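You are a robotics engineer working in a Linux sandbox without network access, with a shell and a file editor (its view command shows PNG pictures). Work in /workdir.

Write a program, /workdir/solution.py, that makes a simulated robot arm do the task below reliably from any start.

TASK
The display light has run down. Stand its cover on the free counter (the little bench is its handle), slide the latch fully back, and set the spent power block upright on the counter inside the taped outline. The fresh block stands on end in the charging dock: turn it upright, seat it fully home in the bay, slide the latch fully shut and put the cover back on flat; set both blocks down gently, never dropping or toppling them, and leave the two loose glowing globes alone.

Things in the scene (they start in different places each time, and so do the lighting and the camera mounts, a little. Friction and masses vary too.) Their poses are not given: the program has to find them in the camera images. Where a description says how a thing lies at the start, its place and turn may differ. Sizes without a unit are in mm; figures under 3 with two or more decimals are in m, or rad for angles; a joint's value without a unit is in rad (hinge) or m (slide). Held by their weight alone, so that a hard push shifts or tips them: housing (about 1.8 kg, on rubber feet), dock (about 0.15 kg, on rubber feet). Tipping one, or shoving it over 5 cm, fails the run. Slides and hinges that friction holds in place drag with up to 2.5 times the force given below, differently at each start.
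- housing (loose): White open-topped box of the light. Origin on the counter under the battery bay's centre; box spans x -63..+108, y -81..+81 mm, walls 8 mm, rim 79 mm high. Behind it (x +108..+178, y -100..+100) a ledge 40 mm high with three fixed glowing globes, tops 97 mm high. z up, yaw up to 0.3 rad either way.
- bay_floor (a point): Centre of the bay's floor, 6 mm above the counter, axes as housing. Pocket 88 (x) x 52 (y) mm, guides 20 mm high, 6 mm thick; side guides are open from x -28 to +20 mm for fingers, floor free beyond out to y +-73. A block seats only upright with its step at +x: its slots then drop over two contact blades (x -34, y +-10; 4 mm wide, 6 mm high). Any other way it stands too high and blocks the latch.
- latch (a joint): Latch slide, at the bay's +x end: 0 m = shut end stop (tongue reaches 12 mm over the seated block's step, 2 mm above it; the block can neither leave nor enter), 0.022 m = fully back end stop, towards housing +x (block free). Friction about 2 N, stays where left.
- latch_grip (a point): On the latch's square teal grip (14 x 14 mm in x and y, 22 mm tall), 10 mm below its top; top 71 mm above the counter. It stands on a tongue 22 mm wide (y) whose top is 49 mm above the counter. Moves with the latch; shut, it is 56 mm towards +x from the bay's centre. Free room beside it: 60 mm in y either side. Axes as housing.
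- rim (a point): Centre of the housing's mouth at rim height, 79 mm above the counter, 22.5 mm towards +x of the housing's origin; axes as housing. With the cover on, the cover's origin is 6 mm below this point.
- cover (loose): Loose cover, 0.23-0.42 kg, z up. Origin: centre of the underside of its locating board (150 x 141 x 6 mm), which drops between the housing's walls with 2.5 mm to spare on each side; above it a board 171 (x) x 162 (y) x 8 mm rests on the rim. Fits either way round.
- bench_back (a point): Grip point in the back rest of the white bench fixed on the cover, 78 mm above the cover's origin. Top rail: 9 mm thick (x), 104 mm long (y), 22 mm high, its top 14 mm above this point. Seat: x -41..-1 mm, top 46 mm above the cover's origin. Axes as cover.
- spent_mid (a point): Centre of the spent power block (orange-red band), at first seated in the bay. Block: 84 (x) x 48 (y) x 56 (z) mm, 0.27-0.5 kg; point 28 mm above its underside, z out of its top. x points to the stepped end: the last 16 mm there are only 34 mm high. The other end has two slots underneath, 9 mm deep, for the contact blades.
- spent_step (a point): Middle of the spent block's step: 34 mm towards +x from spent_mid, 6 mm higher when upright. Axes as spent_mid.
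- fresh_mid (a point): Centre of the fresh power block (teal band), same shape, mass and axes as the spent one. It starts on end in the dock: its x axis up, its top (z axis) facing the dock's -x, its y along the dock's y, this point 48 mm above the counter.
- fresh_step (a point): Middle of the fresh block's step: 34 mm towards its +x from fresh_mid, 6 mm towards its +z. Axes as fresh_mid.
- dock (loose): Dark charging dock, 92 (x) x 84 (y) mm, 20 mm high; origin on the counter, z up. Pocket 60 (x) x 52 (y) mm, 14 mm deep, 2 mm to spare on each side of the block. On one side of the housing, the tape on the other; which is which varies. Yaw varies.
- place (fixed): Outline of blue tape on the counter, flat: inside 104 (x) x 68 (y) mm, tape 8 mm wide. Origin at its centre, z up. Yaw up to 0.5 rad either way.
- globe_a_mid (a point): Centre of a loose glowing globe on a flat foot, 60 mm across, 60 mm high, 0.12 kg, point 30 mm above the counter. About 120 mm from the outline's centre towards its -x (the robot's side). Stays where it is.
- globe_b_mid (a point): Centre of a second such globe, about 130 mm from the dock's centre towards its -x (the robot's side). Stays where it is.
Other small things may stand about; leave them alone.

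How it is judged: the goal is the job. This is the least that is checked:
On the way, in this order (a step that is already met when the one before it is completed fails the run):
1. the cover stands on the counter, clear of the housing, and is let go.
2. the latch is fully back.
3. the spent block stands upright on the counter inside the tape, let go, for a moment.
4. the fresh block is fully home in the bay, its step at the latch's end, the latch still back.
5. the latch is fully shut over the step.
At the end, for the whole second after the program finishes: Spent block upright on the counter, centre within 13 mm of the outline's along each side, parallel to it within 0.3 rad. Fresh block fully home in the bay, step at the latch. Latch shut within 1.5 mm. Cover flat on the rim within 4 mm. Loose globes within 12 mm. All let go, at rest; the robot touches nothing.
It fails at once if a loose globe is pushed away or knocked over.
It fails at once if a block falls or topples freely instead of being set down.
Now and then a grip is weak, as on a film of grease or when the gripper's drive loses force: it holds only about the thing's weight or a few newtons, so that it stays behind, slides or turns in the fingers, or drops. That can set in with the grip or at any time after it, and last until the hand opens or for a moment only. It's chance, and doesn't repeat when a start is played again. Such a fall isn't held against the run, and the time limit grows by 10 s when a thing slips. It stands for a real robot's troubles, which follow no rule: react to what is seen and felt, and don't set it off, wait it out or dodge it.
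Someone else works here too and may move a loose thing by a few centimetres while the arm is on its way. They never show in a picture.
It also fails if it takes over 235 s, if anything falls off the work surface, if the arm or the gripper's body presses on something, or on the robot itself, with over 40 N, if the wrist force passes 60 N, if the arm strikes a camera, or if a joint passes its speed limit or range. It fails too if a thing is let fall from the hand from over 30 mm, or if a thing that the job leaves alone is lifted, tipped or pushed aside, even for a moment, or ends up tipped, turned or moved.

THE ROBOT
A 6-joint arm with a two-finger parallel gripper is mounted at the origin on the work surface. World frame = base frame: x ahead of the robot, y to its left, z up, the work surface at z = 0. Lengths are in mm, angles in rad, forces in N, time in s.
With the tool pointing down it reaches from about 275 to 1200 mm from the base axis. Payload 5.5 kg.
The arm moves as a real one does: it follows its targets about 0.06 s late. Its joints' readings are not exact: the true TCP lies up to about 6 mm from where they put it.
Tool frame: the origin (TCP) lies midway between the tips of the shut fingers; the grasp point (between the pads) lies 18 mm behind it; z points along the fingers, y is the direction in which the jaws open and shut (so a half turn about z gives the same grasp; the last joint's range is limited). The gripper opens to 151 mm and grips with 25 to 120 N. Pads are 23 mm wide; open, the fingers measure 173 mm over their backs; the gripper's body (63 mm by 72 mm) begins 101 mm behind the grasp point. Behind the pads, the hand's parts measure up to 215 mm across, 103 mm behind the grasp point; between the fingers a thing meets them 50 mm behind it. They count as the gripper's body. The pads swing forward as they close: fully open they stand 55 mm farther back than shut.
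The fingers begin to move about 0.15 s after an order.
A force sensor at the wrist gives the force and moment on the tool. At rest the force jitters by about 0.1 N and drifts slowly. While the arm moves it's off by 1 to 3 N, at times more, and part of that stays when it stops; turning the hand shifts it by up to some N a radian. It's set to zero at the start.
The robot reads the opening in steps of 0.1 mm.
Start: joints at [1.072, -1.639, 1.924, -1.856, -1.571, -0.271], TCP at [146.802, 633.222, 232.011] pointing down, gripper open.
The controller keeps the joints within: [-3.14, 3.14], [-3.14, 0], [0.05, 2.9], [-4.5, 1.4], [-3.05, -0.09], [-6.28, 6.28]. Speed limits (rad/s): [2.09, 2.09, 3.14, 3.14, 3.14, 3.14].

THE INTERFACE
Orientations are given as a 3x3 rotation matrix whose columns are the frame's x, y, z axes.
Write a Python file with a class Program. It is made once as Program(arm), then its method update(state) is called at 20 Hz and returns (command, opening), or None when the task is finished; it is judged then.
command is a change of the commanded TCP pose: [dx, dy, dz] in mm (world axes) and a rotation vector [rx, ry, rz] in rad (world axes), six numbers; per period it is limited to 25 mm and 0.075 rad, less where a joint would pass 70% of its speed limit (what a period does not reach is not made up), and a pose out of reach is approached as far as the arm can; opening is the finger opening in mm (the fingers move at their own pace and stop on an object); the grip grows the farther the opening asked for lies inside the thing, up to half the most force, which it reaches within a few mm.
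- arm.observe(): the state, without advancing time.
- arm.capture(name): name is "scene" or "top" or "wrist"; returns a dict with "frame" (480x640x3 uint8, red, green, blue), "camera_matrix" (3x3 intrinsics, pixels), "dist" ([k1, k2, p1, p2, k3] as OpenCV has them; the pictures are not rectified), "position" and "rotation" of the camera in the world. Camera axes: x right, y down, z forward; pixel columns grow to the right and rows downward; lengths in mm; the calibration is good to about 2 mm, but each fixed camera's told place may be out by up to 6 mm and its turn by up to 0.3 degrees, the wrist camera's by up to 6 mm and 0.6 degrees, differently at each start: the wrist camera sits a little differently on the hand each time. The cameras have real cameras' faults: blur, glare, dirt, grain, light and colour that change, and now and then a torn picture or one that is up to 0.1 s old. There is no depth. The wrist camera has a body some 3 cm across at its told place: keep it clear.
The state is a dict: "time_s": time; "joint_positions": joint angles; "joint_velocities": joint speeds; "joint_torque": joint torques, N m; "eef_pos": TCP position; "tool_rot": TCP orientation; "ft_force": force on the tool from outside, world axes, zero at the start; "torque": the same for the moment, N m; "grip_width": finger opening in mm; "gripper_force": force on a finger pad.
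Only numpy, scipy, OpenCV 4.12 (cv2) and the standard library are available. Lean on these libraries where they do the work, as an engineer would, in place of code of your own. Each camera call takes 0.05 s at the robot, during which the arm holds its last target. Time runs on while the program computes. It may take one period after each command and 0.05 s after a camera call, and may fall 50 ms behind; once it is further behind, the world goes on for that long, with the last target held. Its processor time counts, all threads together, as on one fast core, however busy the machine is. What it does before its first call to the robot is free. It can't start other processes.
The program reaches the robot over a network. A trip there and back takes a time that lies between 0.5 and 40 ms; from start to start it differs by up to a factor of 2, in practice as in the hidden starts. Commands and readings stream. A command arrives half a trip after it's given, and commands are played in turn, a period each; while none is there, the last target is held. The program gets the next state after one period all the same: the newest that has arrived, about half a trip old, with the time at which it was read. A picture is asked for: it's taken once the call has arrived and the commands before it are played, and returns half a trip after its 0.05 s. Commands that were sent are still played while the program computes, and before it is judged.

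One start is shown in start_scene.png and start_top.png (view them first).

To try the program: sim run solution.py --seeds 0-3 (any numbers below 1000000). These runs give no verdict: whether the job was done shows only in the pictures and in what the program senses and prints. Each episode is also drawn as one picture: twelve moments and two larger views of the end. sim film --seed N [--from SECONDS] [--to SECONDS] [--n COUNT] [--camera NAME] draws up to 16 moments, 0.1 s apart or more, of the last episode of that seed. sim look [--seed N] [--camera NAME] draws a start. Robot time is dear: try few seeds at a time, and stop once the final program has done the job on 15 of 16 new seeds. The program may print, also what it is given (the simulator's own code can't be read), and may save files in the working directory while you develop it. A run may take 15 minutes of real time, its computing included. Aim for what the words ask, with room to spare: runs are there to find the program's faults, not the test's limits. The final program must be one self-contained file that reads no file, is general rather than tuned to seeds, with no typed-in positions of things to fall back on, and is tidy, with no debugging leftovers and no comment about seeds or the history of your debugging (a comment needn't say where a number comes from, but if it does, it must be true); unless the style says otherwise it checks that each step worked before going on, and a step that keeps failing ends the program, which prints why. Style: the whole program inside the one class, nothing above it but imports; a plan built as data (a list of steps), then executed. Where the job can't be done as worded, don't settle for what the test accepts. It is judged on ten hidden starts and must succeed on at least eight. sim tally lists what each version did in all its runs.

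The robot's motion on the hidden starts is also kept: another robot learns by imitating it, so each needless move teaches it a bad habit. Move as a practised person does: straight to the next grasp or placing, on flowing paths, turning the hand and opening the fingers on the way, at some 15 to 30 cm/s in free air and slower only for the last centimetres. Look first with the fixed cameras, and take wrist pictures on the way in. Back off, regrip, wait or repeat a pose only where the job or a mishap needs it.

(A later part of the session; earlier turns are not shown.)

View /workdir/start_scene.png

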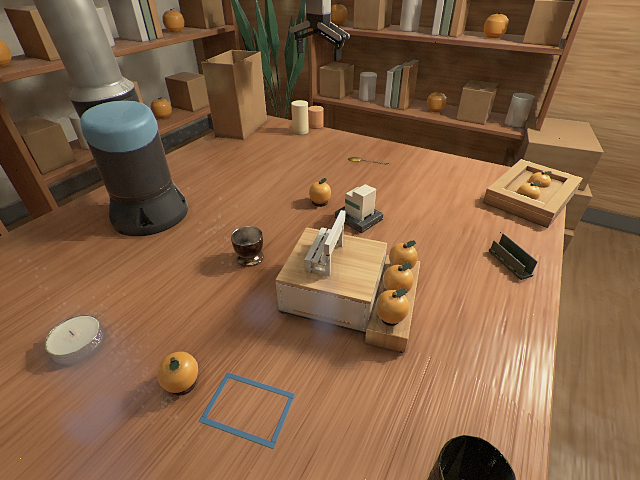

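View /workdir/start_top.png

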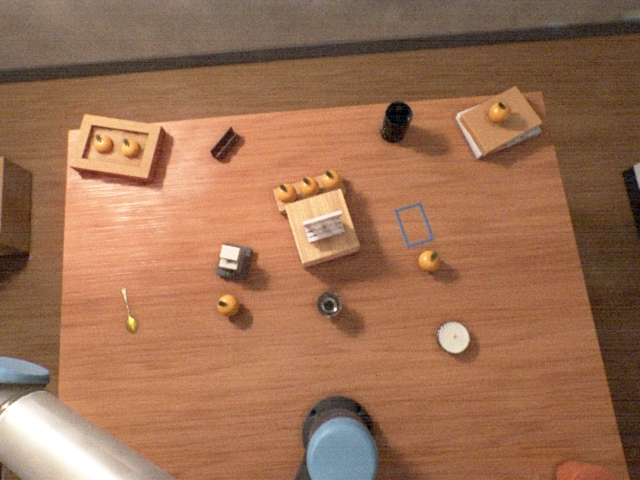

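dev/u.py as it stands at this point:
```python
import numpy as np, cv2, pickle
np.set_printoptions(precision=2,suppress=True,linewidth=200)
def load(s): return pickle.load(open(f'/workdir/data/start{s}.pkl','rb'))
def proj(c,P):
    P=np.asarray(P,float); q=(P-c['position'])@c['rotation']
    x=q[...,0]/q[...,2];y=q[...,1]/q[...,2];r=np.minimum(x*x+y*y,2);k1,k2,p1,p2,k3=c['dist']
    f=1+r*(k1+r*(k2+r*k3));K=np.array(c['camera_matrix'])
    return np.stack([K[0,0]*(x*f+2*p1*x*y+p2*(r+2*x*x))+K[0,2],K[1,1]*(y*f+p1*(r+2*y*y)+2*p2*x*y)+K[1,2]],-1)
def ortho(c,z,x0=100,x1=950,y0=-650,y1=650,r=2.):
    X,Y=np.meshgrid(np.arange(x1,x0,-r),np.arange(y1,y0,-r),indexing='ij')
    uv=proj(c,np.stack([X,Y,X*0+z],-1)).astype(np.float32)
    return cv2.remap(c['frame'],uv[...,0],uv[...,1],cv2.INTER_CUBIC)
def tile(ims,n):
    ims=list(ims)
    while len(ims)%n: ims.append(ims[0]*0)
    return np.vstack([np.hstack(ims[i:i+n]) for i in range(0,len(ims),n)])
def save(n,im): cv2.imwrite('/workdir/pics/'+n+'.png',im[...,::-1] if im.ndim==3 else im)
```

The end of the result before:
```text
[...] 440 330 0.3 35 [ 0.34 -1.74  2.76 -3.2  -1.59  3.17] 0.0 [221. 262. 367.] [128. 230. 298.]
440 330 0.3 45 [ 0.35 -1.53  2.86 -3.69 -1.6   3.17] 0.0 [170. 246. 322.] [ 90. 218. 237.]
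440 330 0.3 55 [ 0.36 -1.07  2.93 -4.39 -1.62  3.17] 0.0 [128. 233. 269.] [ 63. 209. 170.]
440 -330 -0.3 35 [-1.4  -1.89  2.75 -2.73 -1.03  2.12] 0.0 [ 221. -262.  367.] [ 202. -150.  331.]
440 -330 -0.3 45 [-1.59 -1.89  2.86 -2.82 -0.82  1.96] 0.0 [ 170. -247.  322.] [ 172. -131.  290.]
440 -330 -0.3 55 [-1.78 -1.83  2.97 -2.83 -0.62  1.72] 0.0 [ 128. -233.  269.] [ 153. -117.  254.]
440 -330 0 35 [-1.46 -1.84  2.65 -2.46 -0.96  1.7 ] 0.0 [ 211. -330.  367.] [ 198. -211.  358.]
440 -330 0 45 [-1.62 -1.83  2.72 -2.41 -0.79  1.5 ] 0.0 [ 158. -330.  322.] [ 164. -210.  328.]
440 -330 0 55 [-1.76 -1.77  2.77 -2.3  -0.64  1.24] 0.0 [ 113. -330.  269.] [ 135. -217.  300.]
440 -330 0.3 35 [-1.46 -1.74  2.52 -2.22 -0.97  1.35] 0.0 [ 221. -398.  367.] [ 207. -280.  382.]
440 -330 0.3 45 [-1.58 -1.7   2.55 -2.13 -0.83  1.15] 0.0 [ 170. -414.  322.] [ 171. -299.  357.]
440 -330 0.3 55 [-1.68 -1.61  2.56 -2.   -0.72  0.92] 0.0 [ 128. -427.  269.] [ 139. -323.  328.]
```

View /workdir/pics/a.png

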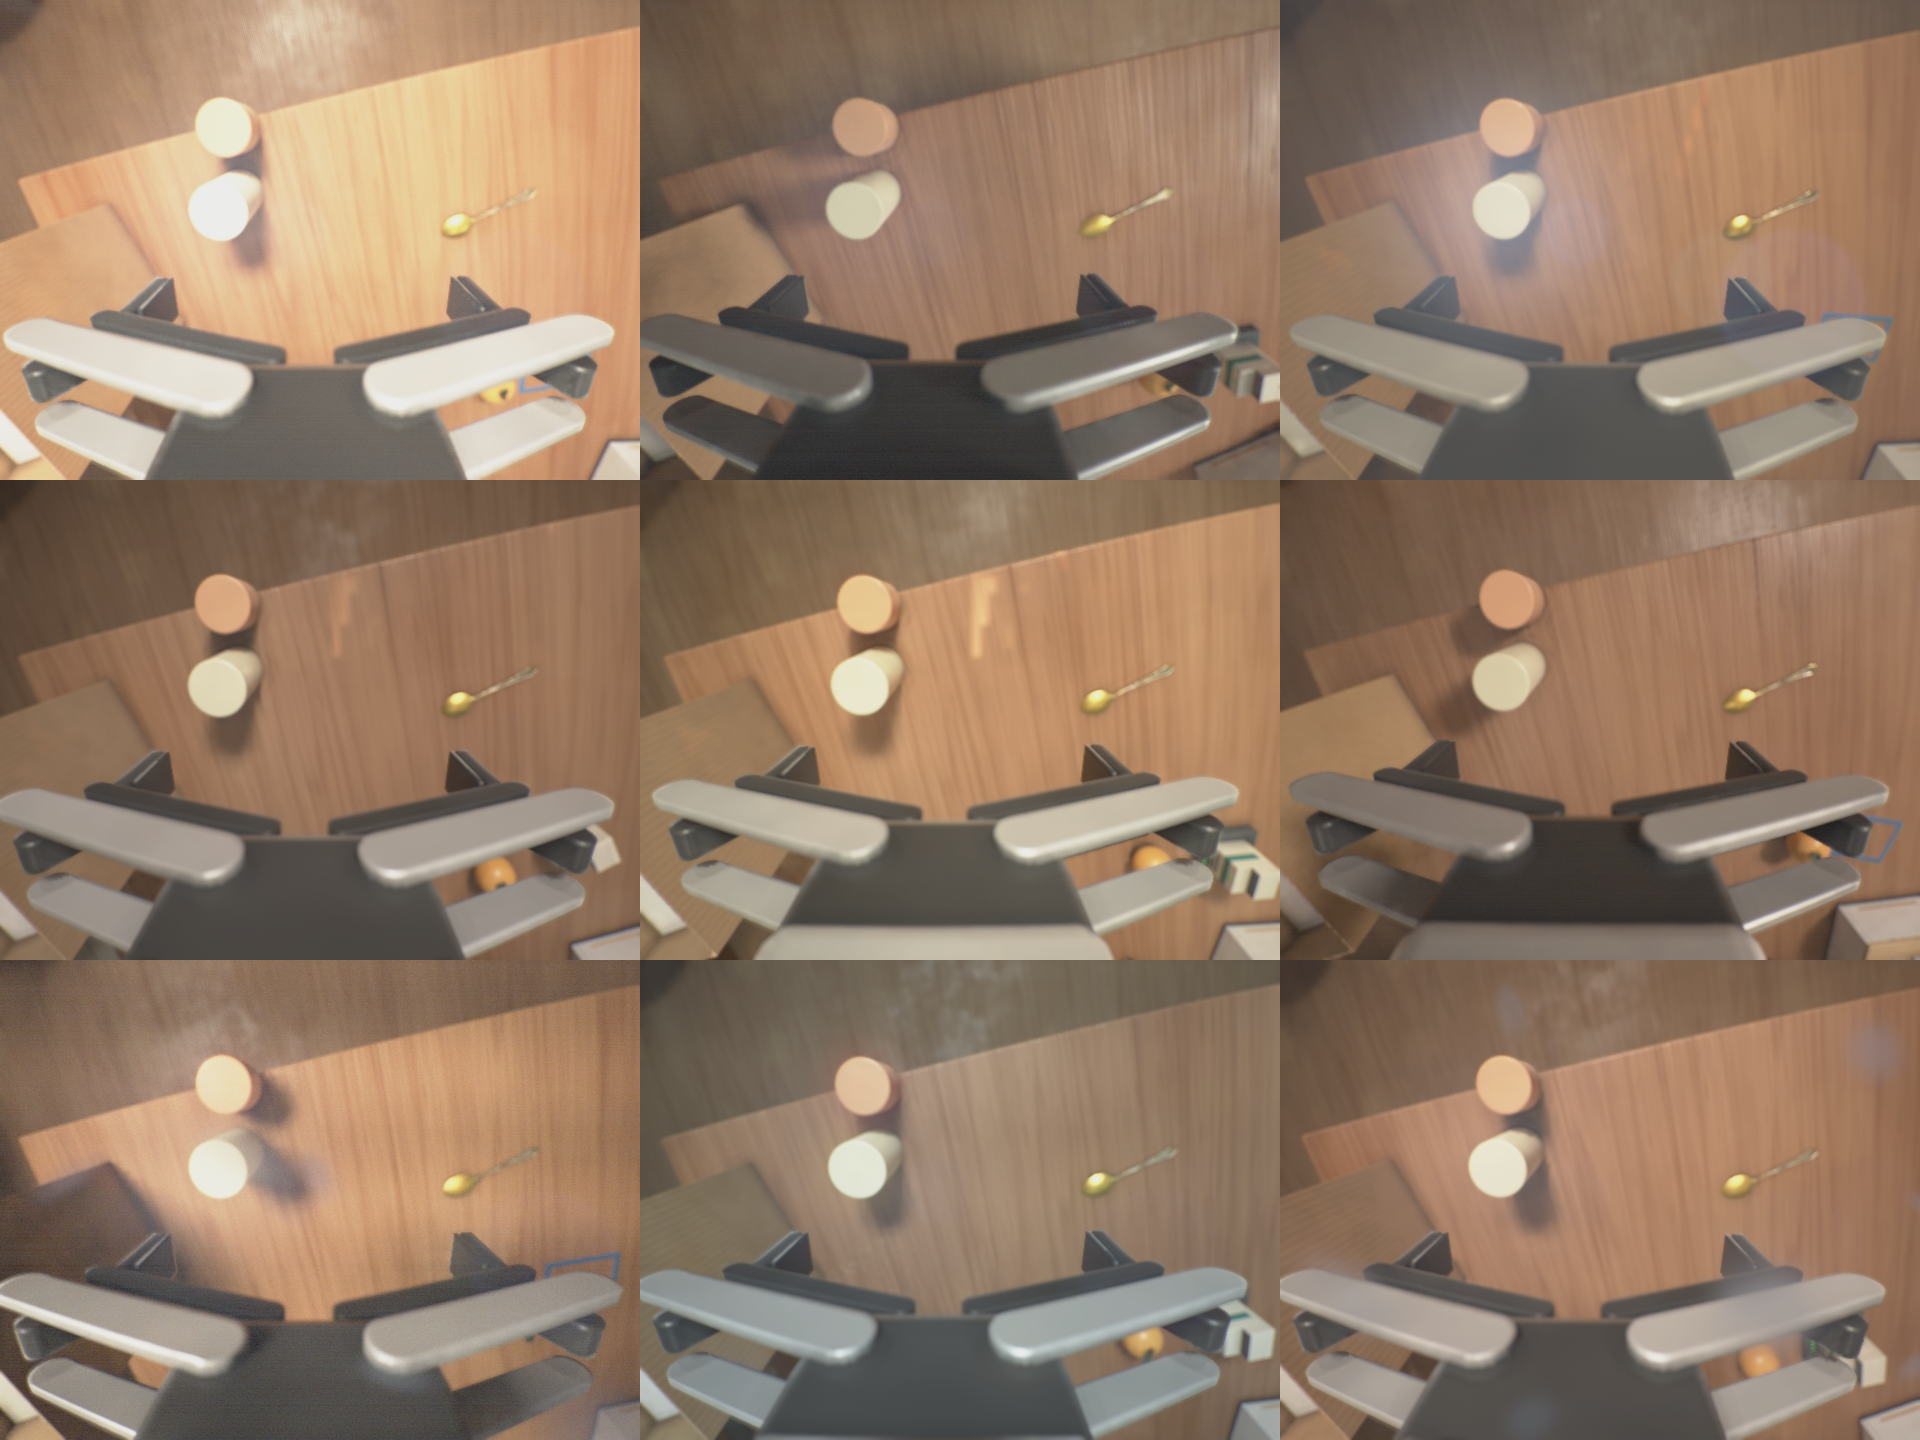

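```bash
cd /workdir; cat > dev/calib.py <<'E'
import numpy as np, pickle
from scipy.spatial.transform import Rotation as Ro
D=np.diag([-1.,1,-1])
def RR(yaw,lean=0): return Ro.from_euler('ZY',[yaw,lean]).as_matrix()@D
class Program:
    def __init__(s, arm):
        s.arm=arm; s.g=s.run(); s.w=151; s.log=[]
    def update(s, st):
        s.st=st
        return next(s.g,None)
    def go(s,p,R,snap=False,v=250):
        d=np.array(p)-s.p; r=Ro.from_matrix(R@s.R.T).as_rotvec()
        n=int(max(np.linalg.norm(d)/v,np.linalg.norm(r)/.8,.5)*20)
        u=np.diff((1-np.cos(np.linspace(0,np.pi,n+1)))/2)
        for i,k in enumerate(u):
            if snap and i%3==2: s.snap('mov',['wrist'])
            yield np.r_[d*k,r*k],s.w
            if snap: s.tr.append((s.st['time_s'],s.st['eef_pos'].copy()))
        s.p=np.array(p,float);s.R=R
        for i in range(7): yield np.zeros(6),s.w
    def snap(s,tag,cams=('wrist','scene','top')):
        s.log.append(dict(tag=tag,st=s.st,**{n:s.arm.capture(n) for n in cams},st2=s.arm.observe()))
    def run(s):
        s.p=s.st['eef_pos'].copy();s.R=s.st['tool_rot'].copy();s.tr=[]
        s.snap('start')
        for p,R,w in [((600,0,260),RR(-1.57),151),((600,0,210),RR(-1.57),40),((600,0,210),RR(0),14),((560,40,220),RR(-3.1),70),((600,0,210),RR(0,.7),48),((520,-260,90),RR(0),0),]:
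            s.w=w
            if p[2]<150: yield from s.go((p[0],p[1],220),R)
            yield from s.go(p,R); s.snap('still')
        s.w=80
        yield from s.go((520,-260,230),RR(0))
        yield from s.go((520,300,230),RR(0),True,200);s.snap('still')
        yield from s.go((500,300,130),RR(0,-.7));s.snap('still')
        print(s.st)
        pickle.dump((s.log,s.tr),open('/workdir/data/calib.pkl','wb'))
E
time sim run dev/calib.py --seeds 1; cd dev; python3 - <<'E'
from u import *
L,tr=pickle.load(open('../data/calib.pkl','rb'))
S=[l for l in L if l['tag']!='mov']
save('a',tile([l['wrist']['frame'] for l in S],3))
save('b',tile([l['scene']['frame'] for l in S],3))
for l in L:
    R=l['st']['tool_rot'];print(l['tag'],round(l['st']['time_s'],3),round(l['st2']['time_s'],3),l['st']['grip_width'],R.T@(l['wrist']['position']-l['st']['eef_pos']),R.T@(l['wrist']['position']-l['st2']['eef_pos']),l['st']['ft_force'],l['st']['torque'])
for t,p in tr[20:35]: print(round(t,3),p)
E
```

View /workdir/pics/a.png

View /workdir/pics/b.png

```text
seed 1: ran (26.72 s, 0.07 s of it while the program computed)
  peaks (forces smoothed over 0.04 s; joint_speed as a share of its limit): {'wrist_N': 6.33, 'joint_speed': 0.69}
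  printed:
    {'time_s': 25.1583, 'joint_positions': array([ 0.42309555, -1.80781731,  2.61945238, -3.03733301, -1.83847303,
           -2.809944  ]), 'joint_velocities': array([-0.00037395, -0.00130735,  0.00157133, -0.00024412,  0.00206934,
            0.00114304]), 'joint_torque': array([ 2.11592053e-02, -1.29972110e+01, -3.58135921e+01, -5.45065614e+00,
           -6.63331656e-01,  3.68421220e-03]), 'eef_pos': array([499.98801892, 300.00789822, 129.9767629 ]), 'tool_rot': array([[-7.64863692e-01, -3.19123315e-05,  6.44192154e-01],
           [-3.79796047e-05,  9.99999999e-01,  4.44449802e-06],
           [-6.44192154e-01, -2.10667282e-05, -7.64863693e-01]]), 'ft_force': array([0.25377364, 0.83778226, 0.09260288]), 'torque': array([ 1.61455144e-03,  2.03221588e+00, -1.36421224e-02]), 'gripper_force': 0.0, 'grip_width': 80.00399999999999}
seed 1 drawn, picture: /workdir/pics/film_17_1.png
1 run
start 0.0 0.175 150.855 [  82.15    6.09 -223.25] [  82.16    6.09 -223.25] [0. 0. 0.] [0.01 0.   0.  ]
still 3.625 3.808 150.855 [  82.16    6.09 -223.25] [  82.15    6.09 -223.25] [ 0.05  0.41 -0.  ] [-0.03 -0.02  0.  ]
still 4.658 4.842 41.81 [  82.15    6.09 -223.25] [  82.16    6.08 -223.24] [ 0.03  0.02 -0.52] [-0.03 -0.02 -0.  ]
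still 7.142 7.325 14.012 [  82.15    6.09 -223.25] [  82.15    6.08 -223.25] [0.38 0.92 0.03] [-0.02 -0.02 -0.01]
still 11.525 11.708 69.94699999999999 [  82.15    6.09 -223.25] [  82.16    6.09 -223.26] [-0.44 -0.04 -0.2 ] [-0.03 -0.01 -0.  ]
still 15.908 16.092 48.025 [  82.15    6.09 -223.25] [  82.15    6.09 -223.25] [-0.    1.07 -0.48] [-0.03 -2.08 -0.01]
still 18.342 18.525 0.0 [  82.16    6.09 -223.25] [  82.16    6.09 -223.23] [0.43 0.61 0.21] [-0.03 -0.01 -0.01]
mov 19.525 19.592 80.00399999999999 [  82.15    5.88 -223.25] [  82.13    4.8  -223.26] [ 0.34 -0.42 -0.36] [-0.16 -0.01 -0.  ]
mov 19.742 19.808 80.00399999999999 [  82.16    6.63 -223.24] [  82.13    2.61 -223.25] [-0.1  -0.79  0.04] [-0.18 -0.02 -0.  ]
mov 19.958 20.025 80.00399999999999 [  82.15    7.05 -223.24] [  82.14    0.25 -223.23] [0.04 0.17 0.25] [-0.19 -0.02 -0.01]
mov 20.175 20.242 80.00399999999999 [  82.15    7.44 -223.25] [  82.09   -1.99 -223.24] [-0.13  0.25  1.05] [-0.2  -0.01 -0.01]
mov 20.392 20.458 80.00399999999999 [  82.16    7.8  -223.25] [  82.06   -3.97 -223.24] [ 0.3  -1.    0.29] [-0.19 -0.01 -0.01]
mov 20.608 20.675 80.00399999999999 [  82.16    8.1  -223.24] [  82.02   -5.64 -223.24] [-0.57 -1.83 -0.65] [-0.19 -0.01 -0.01]
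mov 20.825 20.892 80.00399999999999 [  82.16    8.34 -223.25] [  82.     -6.97 -223.23] [-0.47 -0.64  0.65] [-0.17 -0.01 -0.02]
mov 21.042 21.108 80.00399999999999 [  82.17   -9.73 -223.27] [  82.    -26.18 -223.25] [ 0.1  -0.47  0.63] [-0.16 -0.01 -0.01]
mov 21.258 21.325 80.00399999999999 [  82.16    8.63 -223.25] [  81.96   -8.51 -223.22] [-0.36  0.89 -0.57] [-0.13 -0.01 -0.02]
mov 21.475 21.542 80.00399999999999 [  82.16    8.67 -223.25] [  81.97   -8.66 -223.21] [ 0.58  0.15 -0.56] [-0.11 -0.02 -0.01]
mov 21.692 21.758 80.00399999999999 [  82.16    8.64 -223.25] [  81.99   -8.41 -223.11] [0.54 0.59 1.19] [-0.1  -0.03 -0.01]
mov 21.908 21.975 80.00399999999999 [  82.16    8.53 -223.26] [  82.02   -7.75 -223.16] [-1.29 -0.66  0.15] [-0.08 -0.01 -0.01]
mov 22.125 22.192 80.00399999999999 [  82.16    8.36 -223.26] [  82.05   -6.71 -223.2 ] [ 0.94  0.92 -1.2 ] [-0.04 -0.01 -0.01]
mov 22.342 22.408 80.00399999999999 [  82.16    8.12 -223.26] [  82.08   -5.31 -223.19] [-0.64  0.2   0.93] [-0.02 -0.01 -0.01]
mov 22.558 22.625 80.00399999999999 [  82.15    7.82 -223.26] [  82.1    -3.6  -223.14] [1.11 1.12 0.46] [ 0.01 -0.01 -0.01]
mov 22.775 22.842 80.00399999999999 [  82.15    7.48 -223.26] [  82.12   -1.61 -223.15] [0.91 0.99 1.06] [ 0.03 -0.01 -0.02]
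mov 22.992 23.058 80.00399999999999 [  82.15    7.1  -223.25] [  82.15    0.59 -223.15] [0.96 1.28 0.62] [ 0.06 -0.01 -0.01]
mov 23.208 23.275 80.00399999999999 [  82.15    6.68 -223.25] [  82.16    2.95 -223.25] [1.03 1.26 0.09] [ 0.08 -0.02 -0.01]
still 23.775 23.958 80.00399999999999 [  82.15    6.08 -223.25] [  82.16    6.09 -223.25] [0.24 1.03 0.21] [-0.01 -0.01 -0.02]
still 25.158 25.342 80.00399999999999 [  82.15    6.09 -223.25] [  82.18    6.09 -223.24] [0.25 0.84 0.09] [ 0.    2.03 -0.01]
20.942 [ 520.   -100.21  230.07]
20.992 [520.12 -90.73 230.02]
21.042 [520.14 -76.99 229.99]
21.158 [519.99 -56.15 230.07]
21.208 [520.14 -46.09 230.02]
21.258 [520.16 -31.65 229.99]
21.375 [519.96  -9.95 230.05]
21.425 [520.14   0.41 230.01]
21.475 [520.16  15.16 230.  ]
21.592 [519.96  37.1  230.05]
21.642 [520.12  47.47 230.  ]
21.692 [520.16  62.1  229.95]
21.808 [519.95  83.66 230.06]
21.858 [520.09  93.75 229.94]
21.908 [520.15 107.85 229.99]

real	0m39.581s
user	0m0.035s
sys	0m0.004s
```

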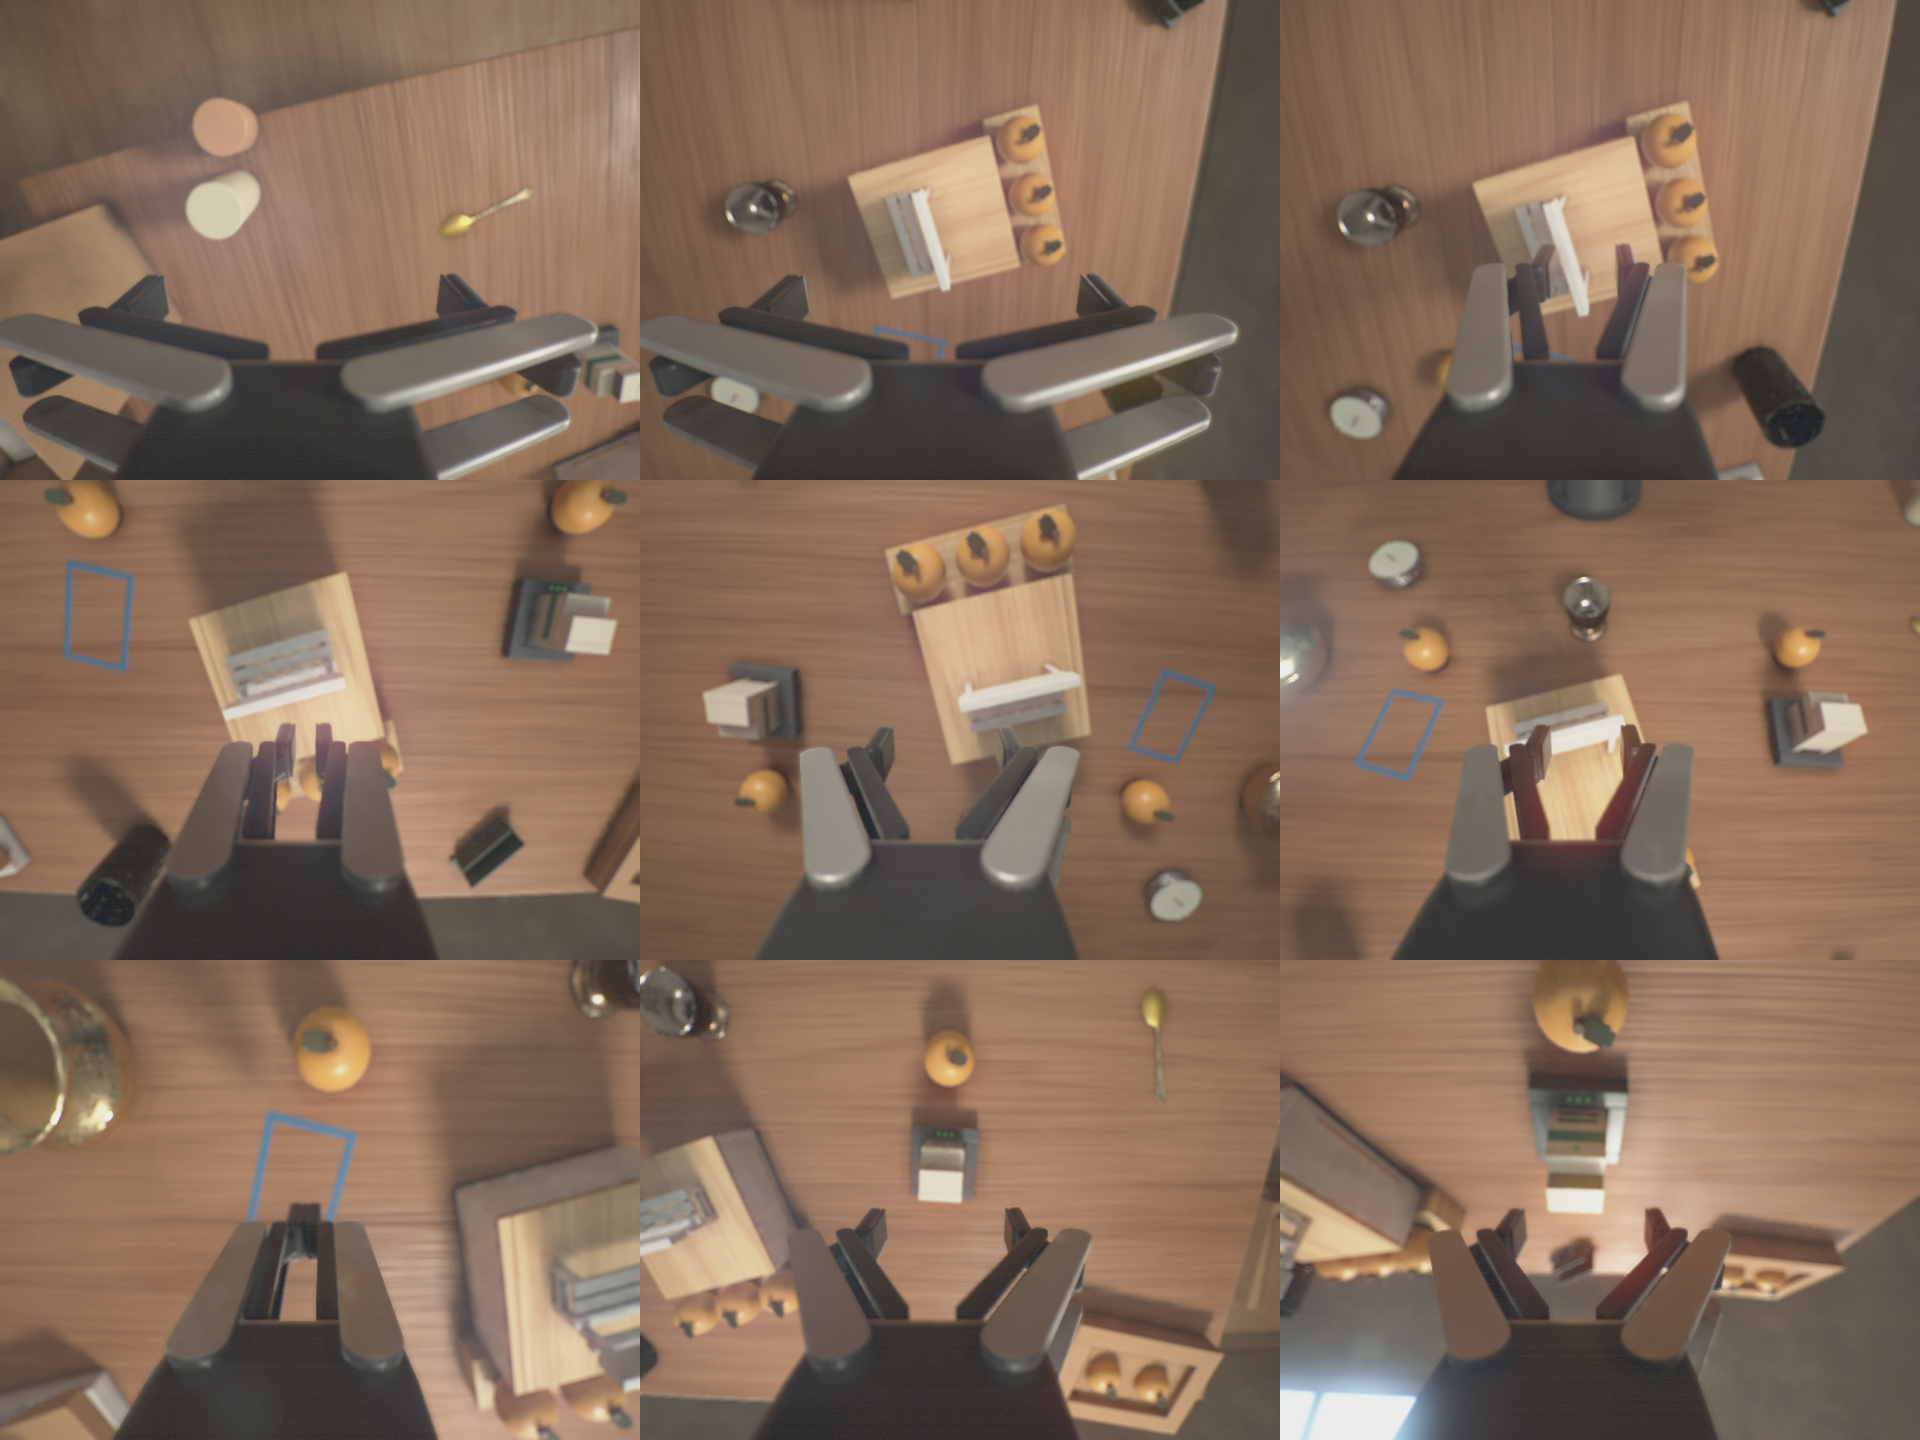

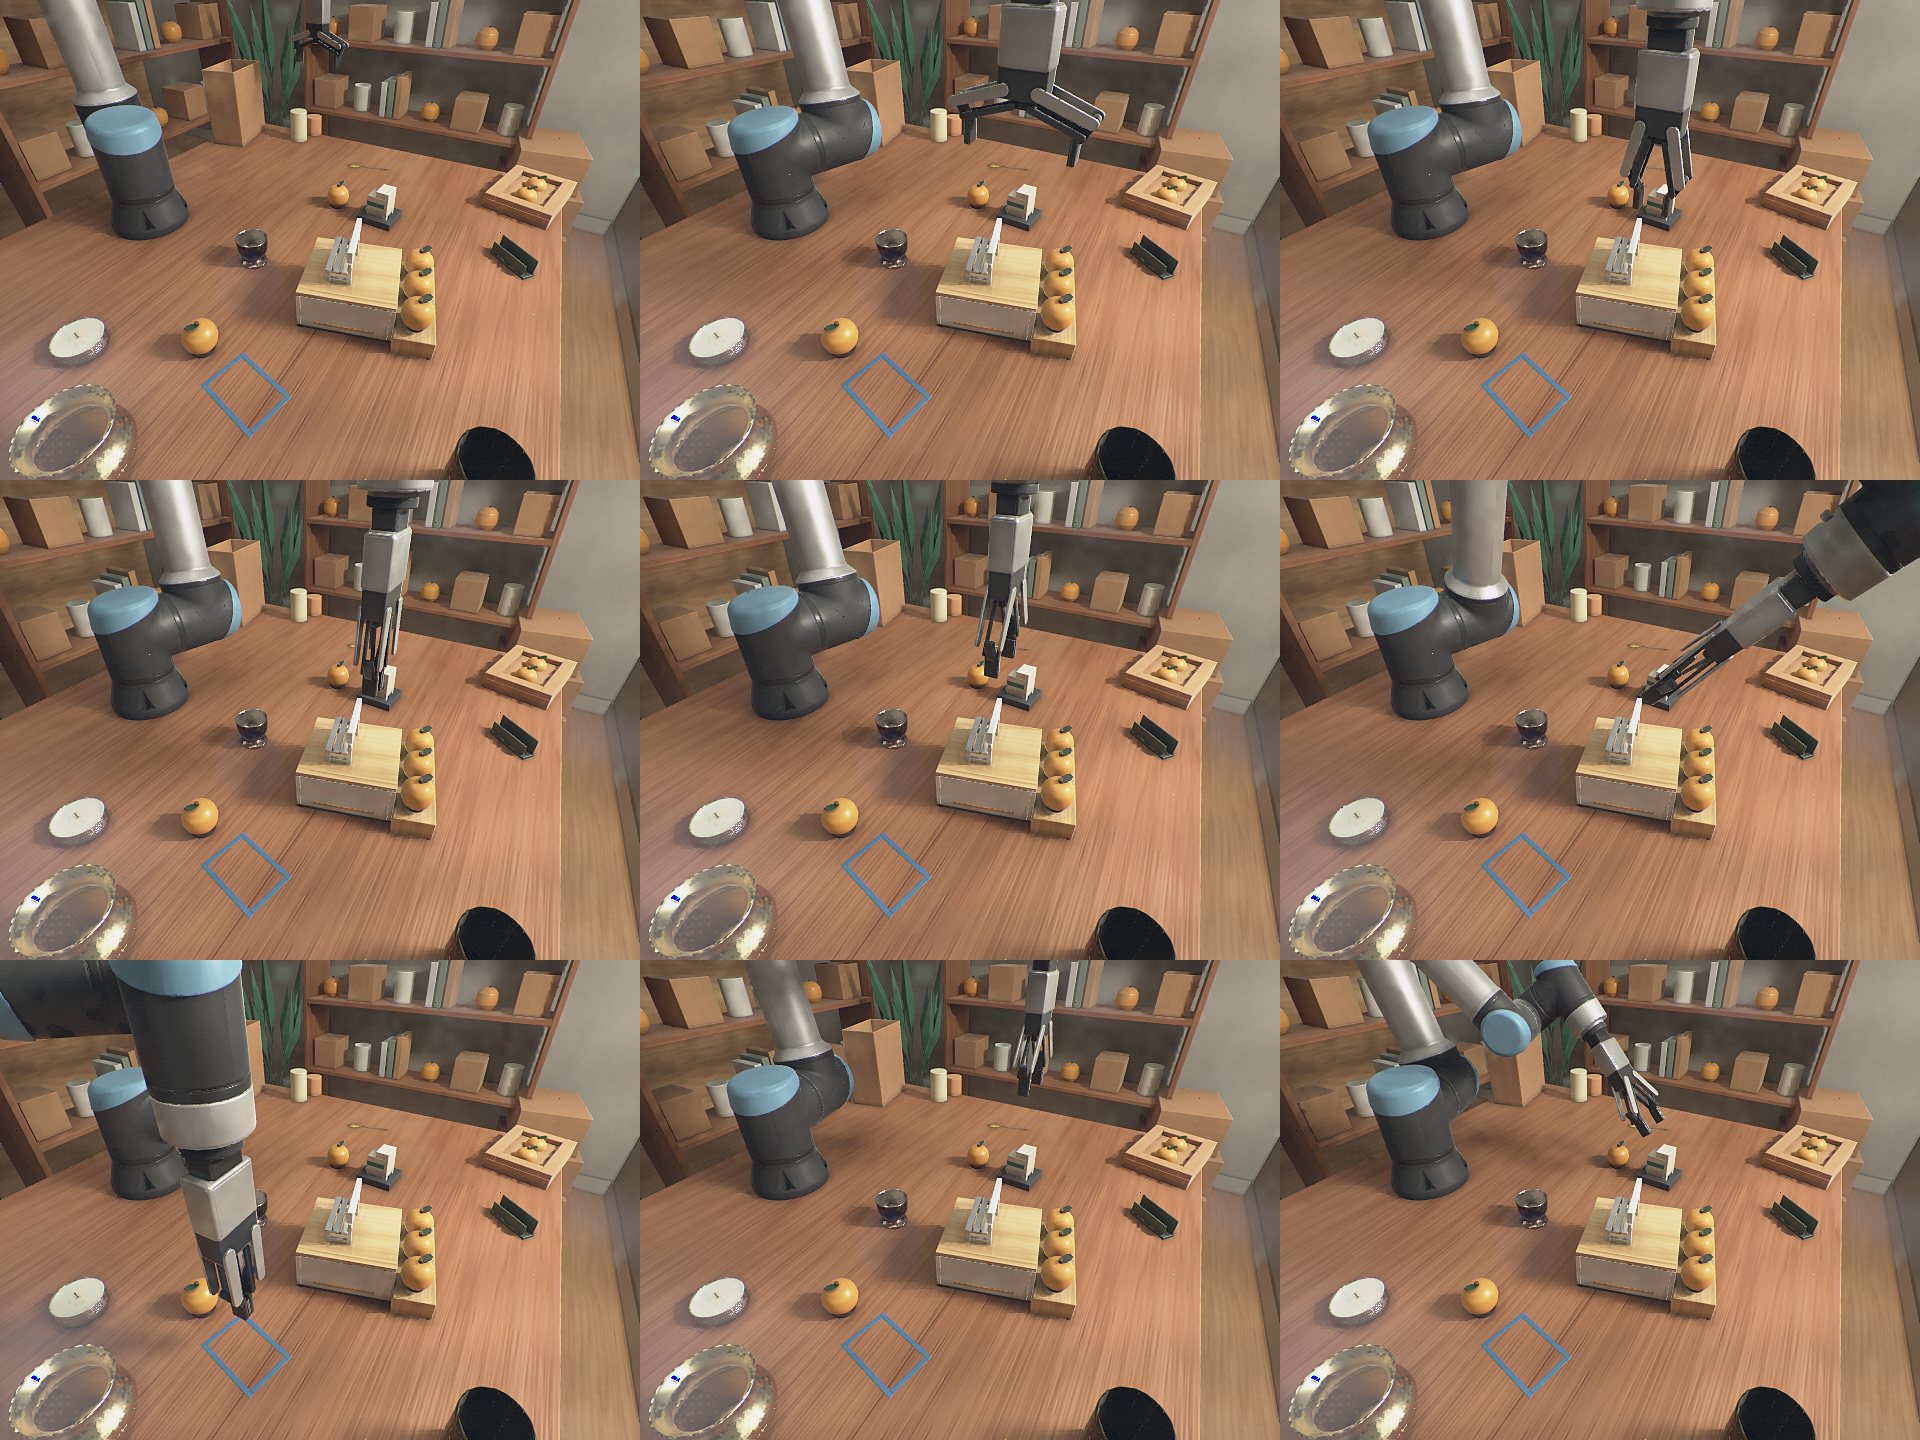

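```bash
cd /workdir/dev; python3 - <<'E'
from u import *
L,tr=pickle.load(open('../data/calib.pkl','rb'))
S=[l for l in L if l['tag']!='mov']
def z(im,x,y,w,h,k): return cv2.resize(im[y:y+h,x:x+w],None,fx=k,fy=k,interpolation=cv2.INTER_CUBIC)
def av(s): return np.mean([c['frame'] for c in load(s)['scene']],0).astype(np.uint8)
save('a',tile([z(av(1),280,205,170,160,4),z(av(11),290,220,170,160,4),z(av(2),160,320,170,160,4),z(S[4]['wrist']['frame'],200,10,340,320,2),z(S[8]['wrist']['frame'],215,100,170,160,4),z(S[3]['wrist']['frame'],200,110,170,160,4)],3))
c=load(4)['wrist'][0]
im=z(cv2.undistort(c['frame'],c['camera_matrix'],c['dist']),0,250,640,230,3).copy()
for x in range(0,640,20):
    cv2.putText(im,str(x),(x*3-10,12),0,.4,(0,0,255))
    for y in range(260,480,20): cv2.circle(im,(x*3+1,(y-250)*3+1),1,(0,255,0),-1)
for y in range(260,480,20): cv2.putText(im,str(y),(0,(y-250)*3),0,.4,(0,0,255))
save('b',im)
E
```

View /workdir/pics/a.png

View /workdir/pics/b.png

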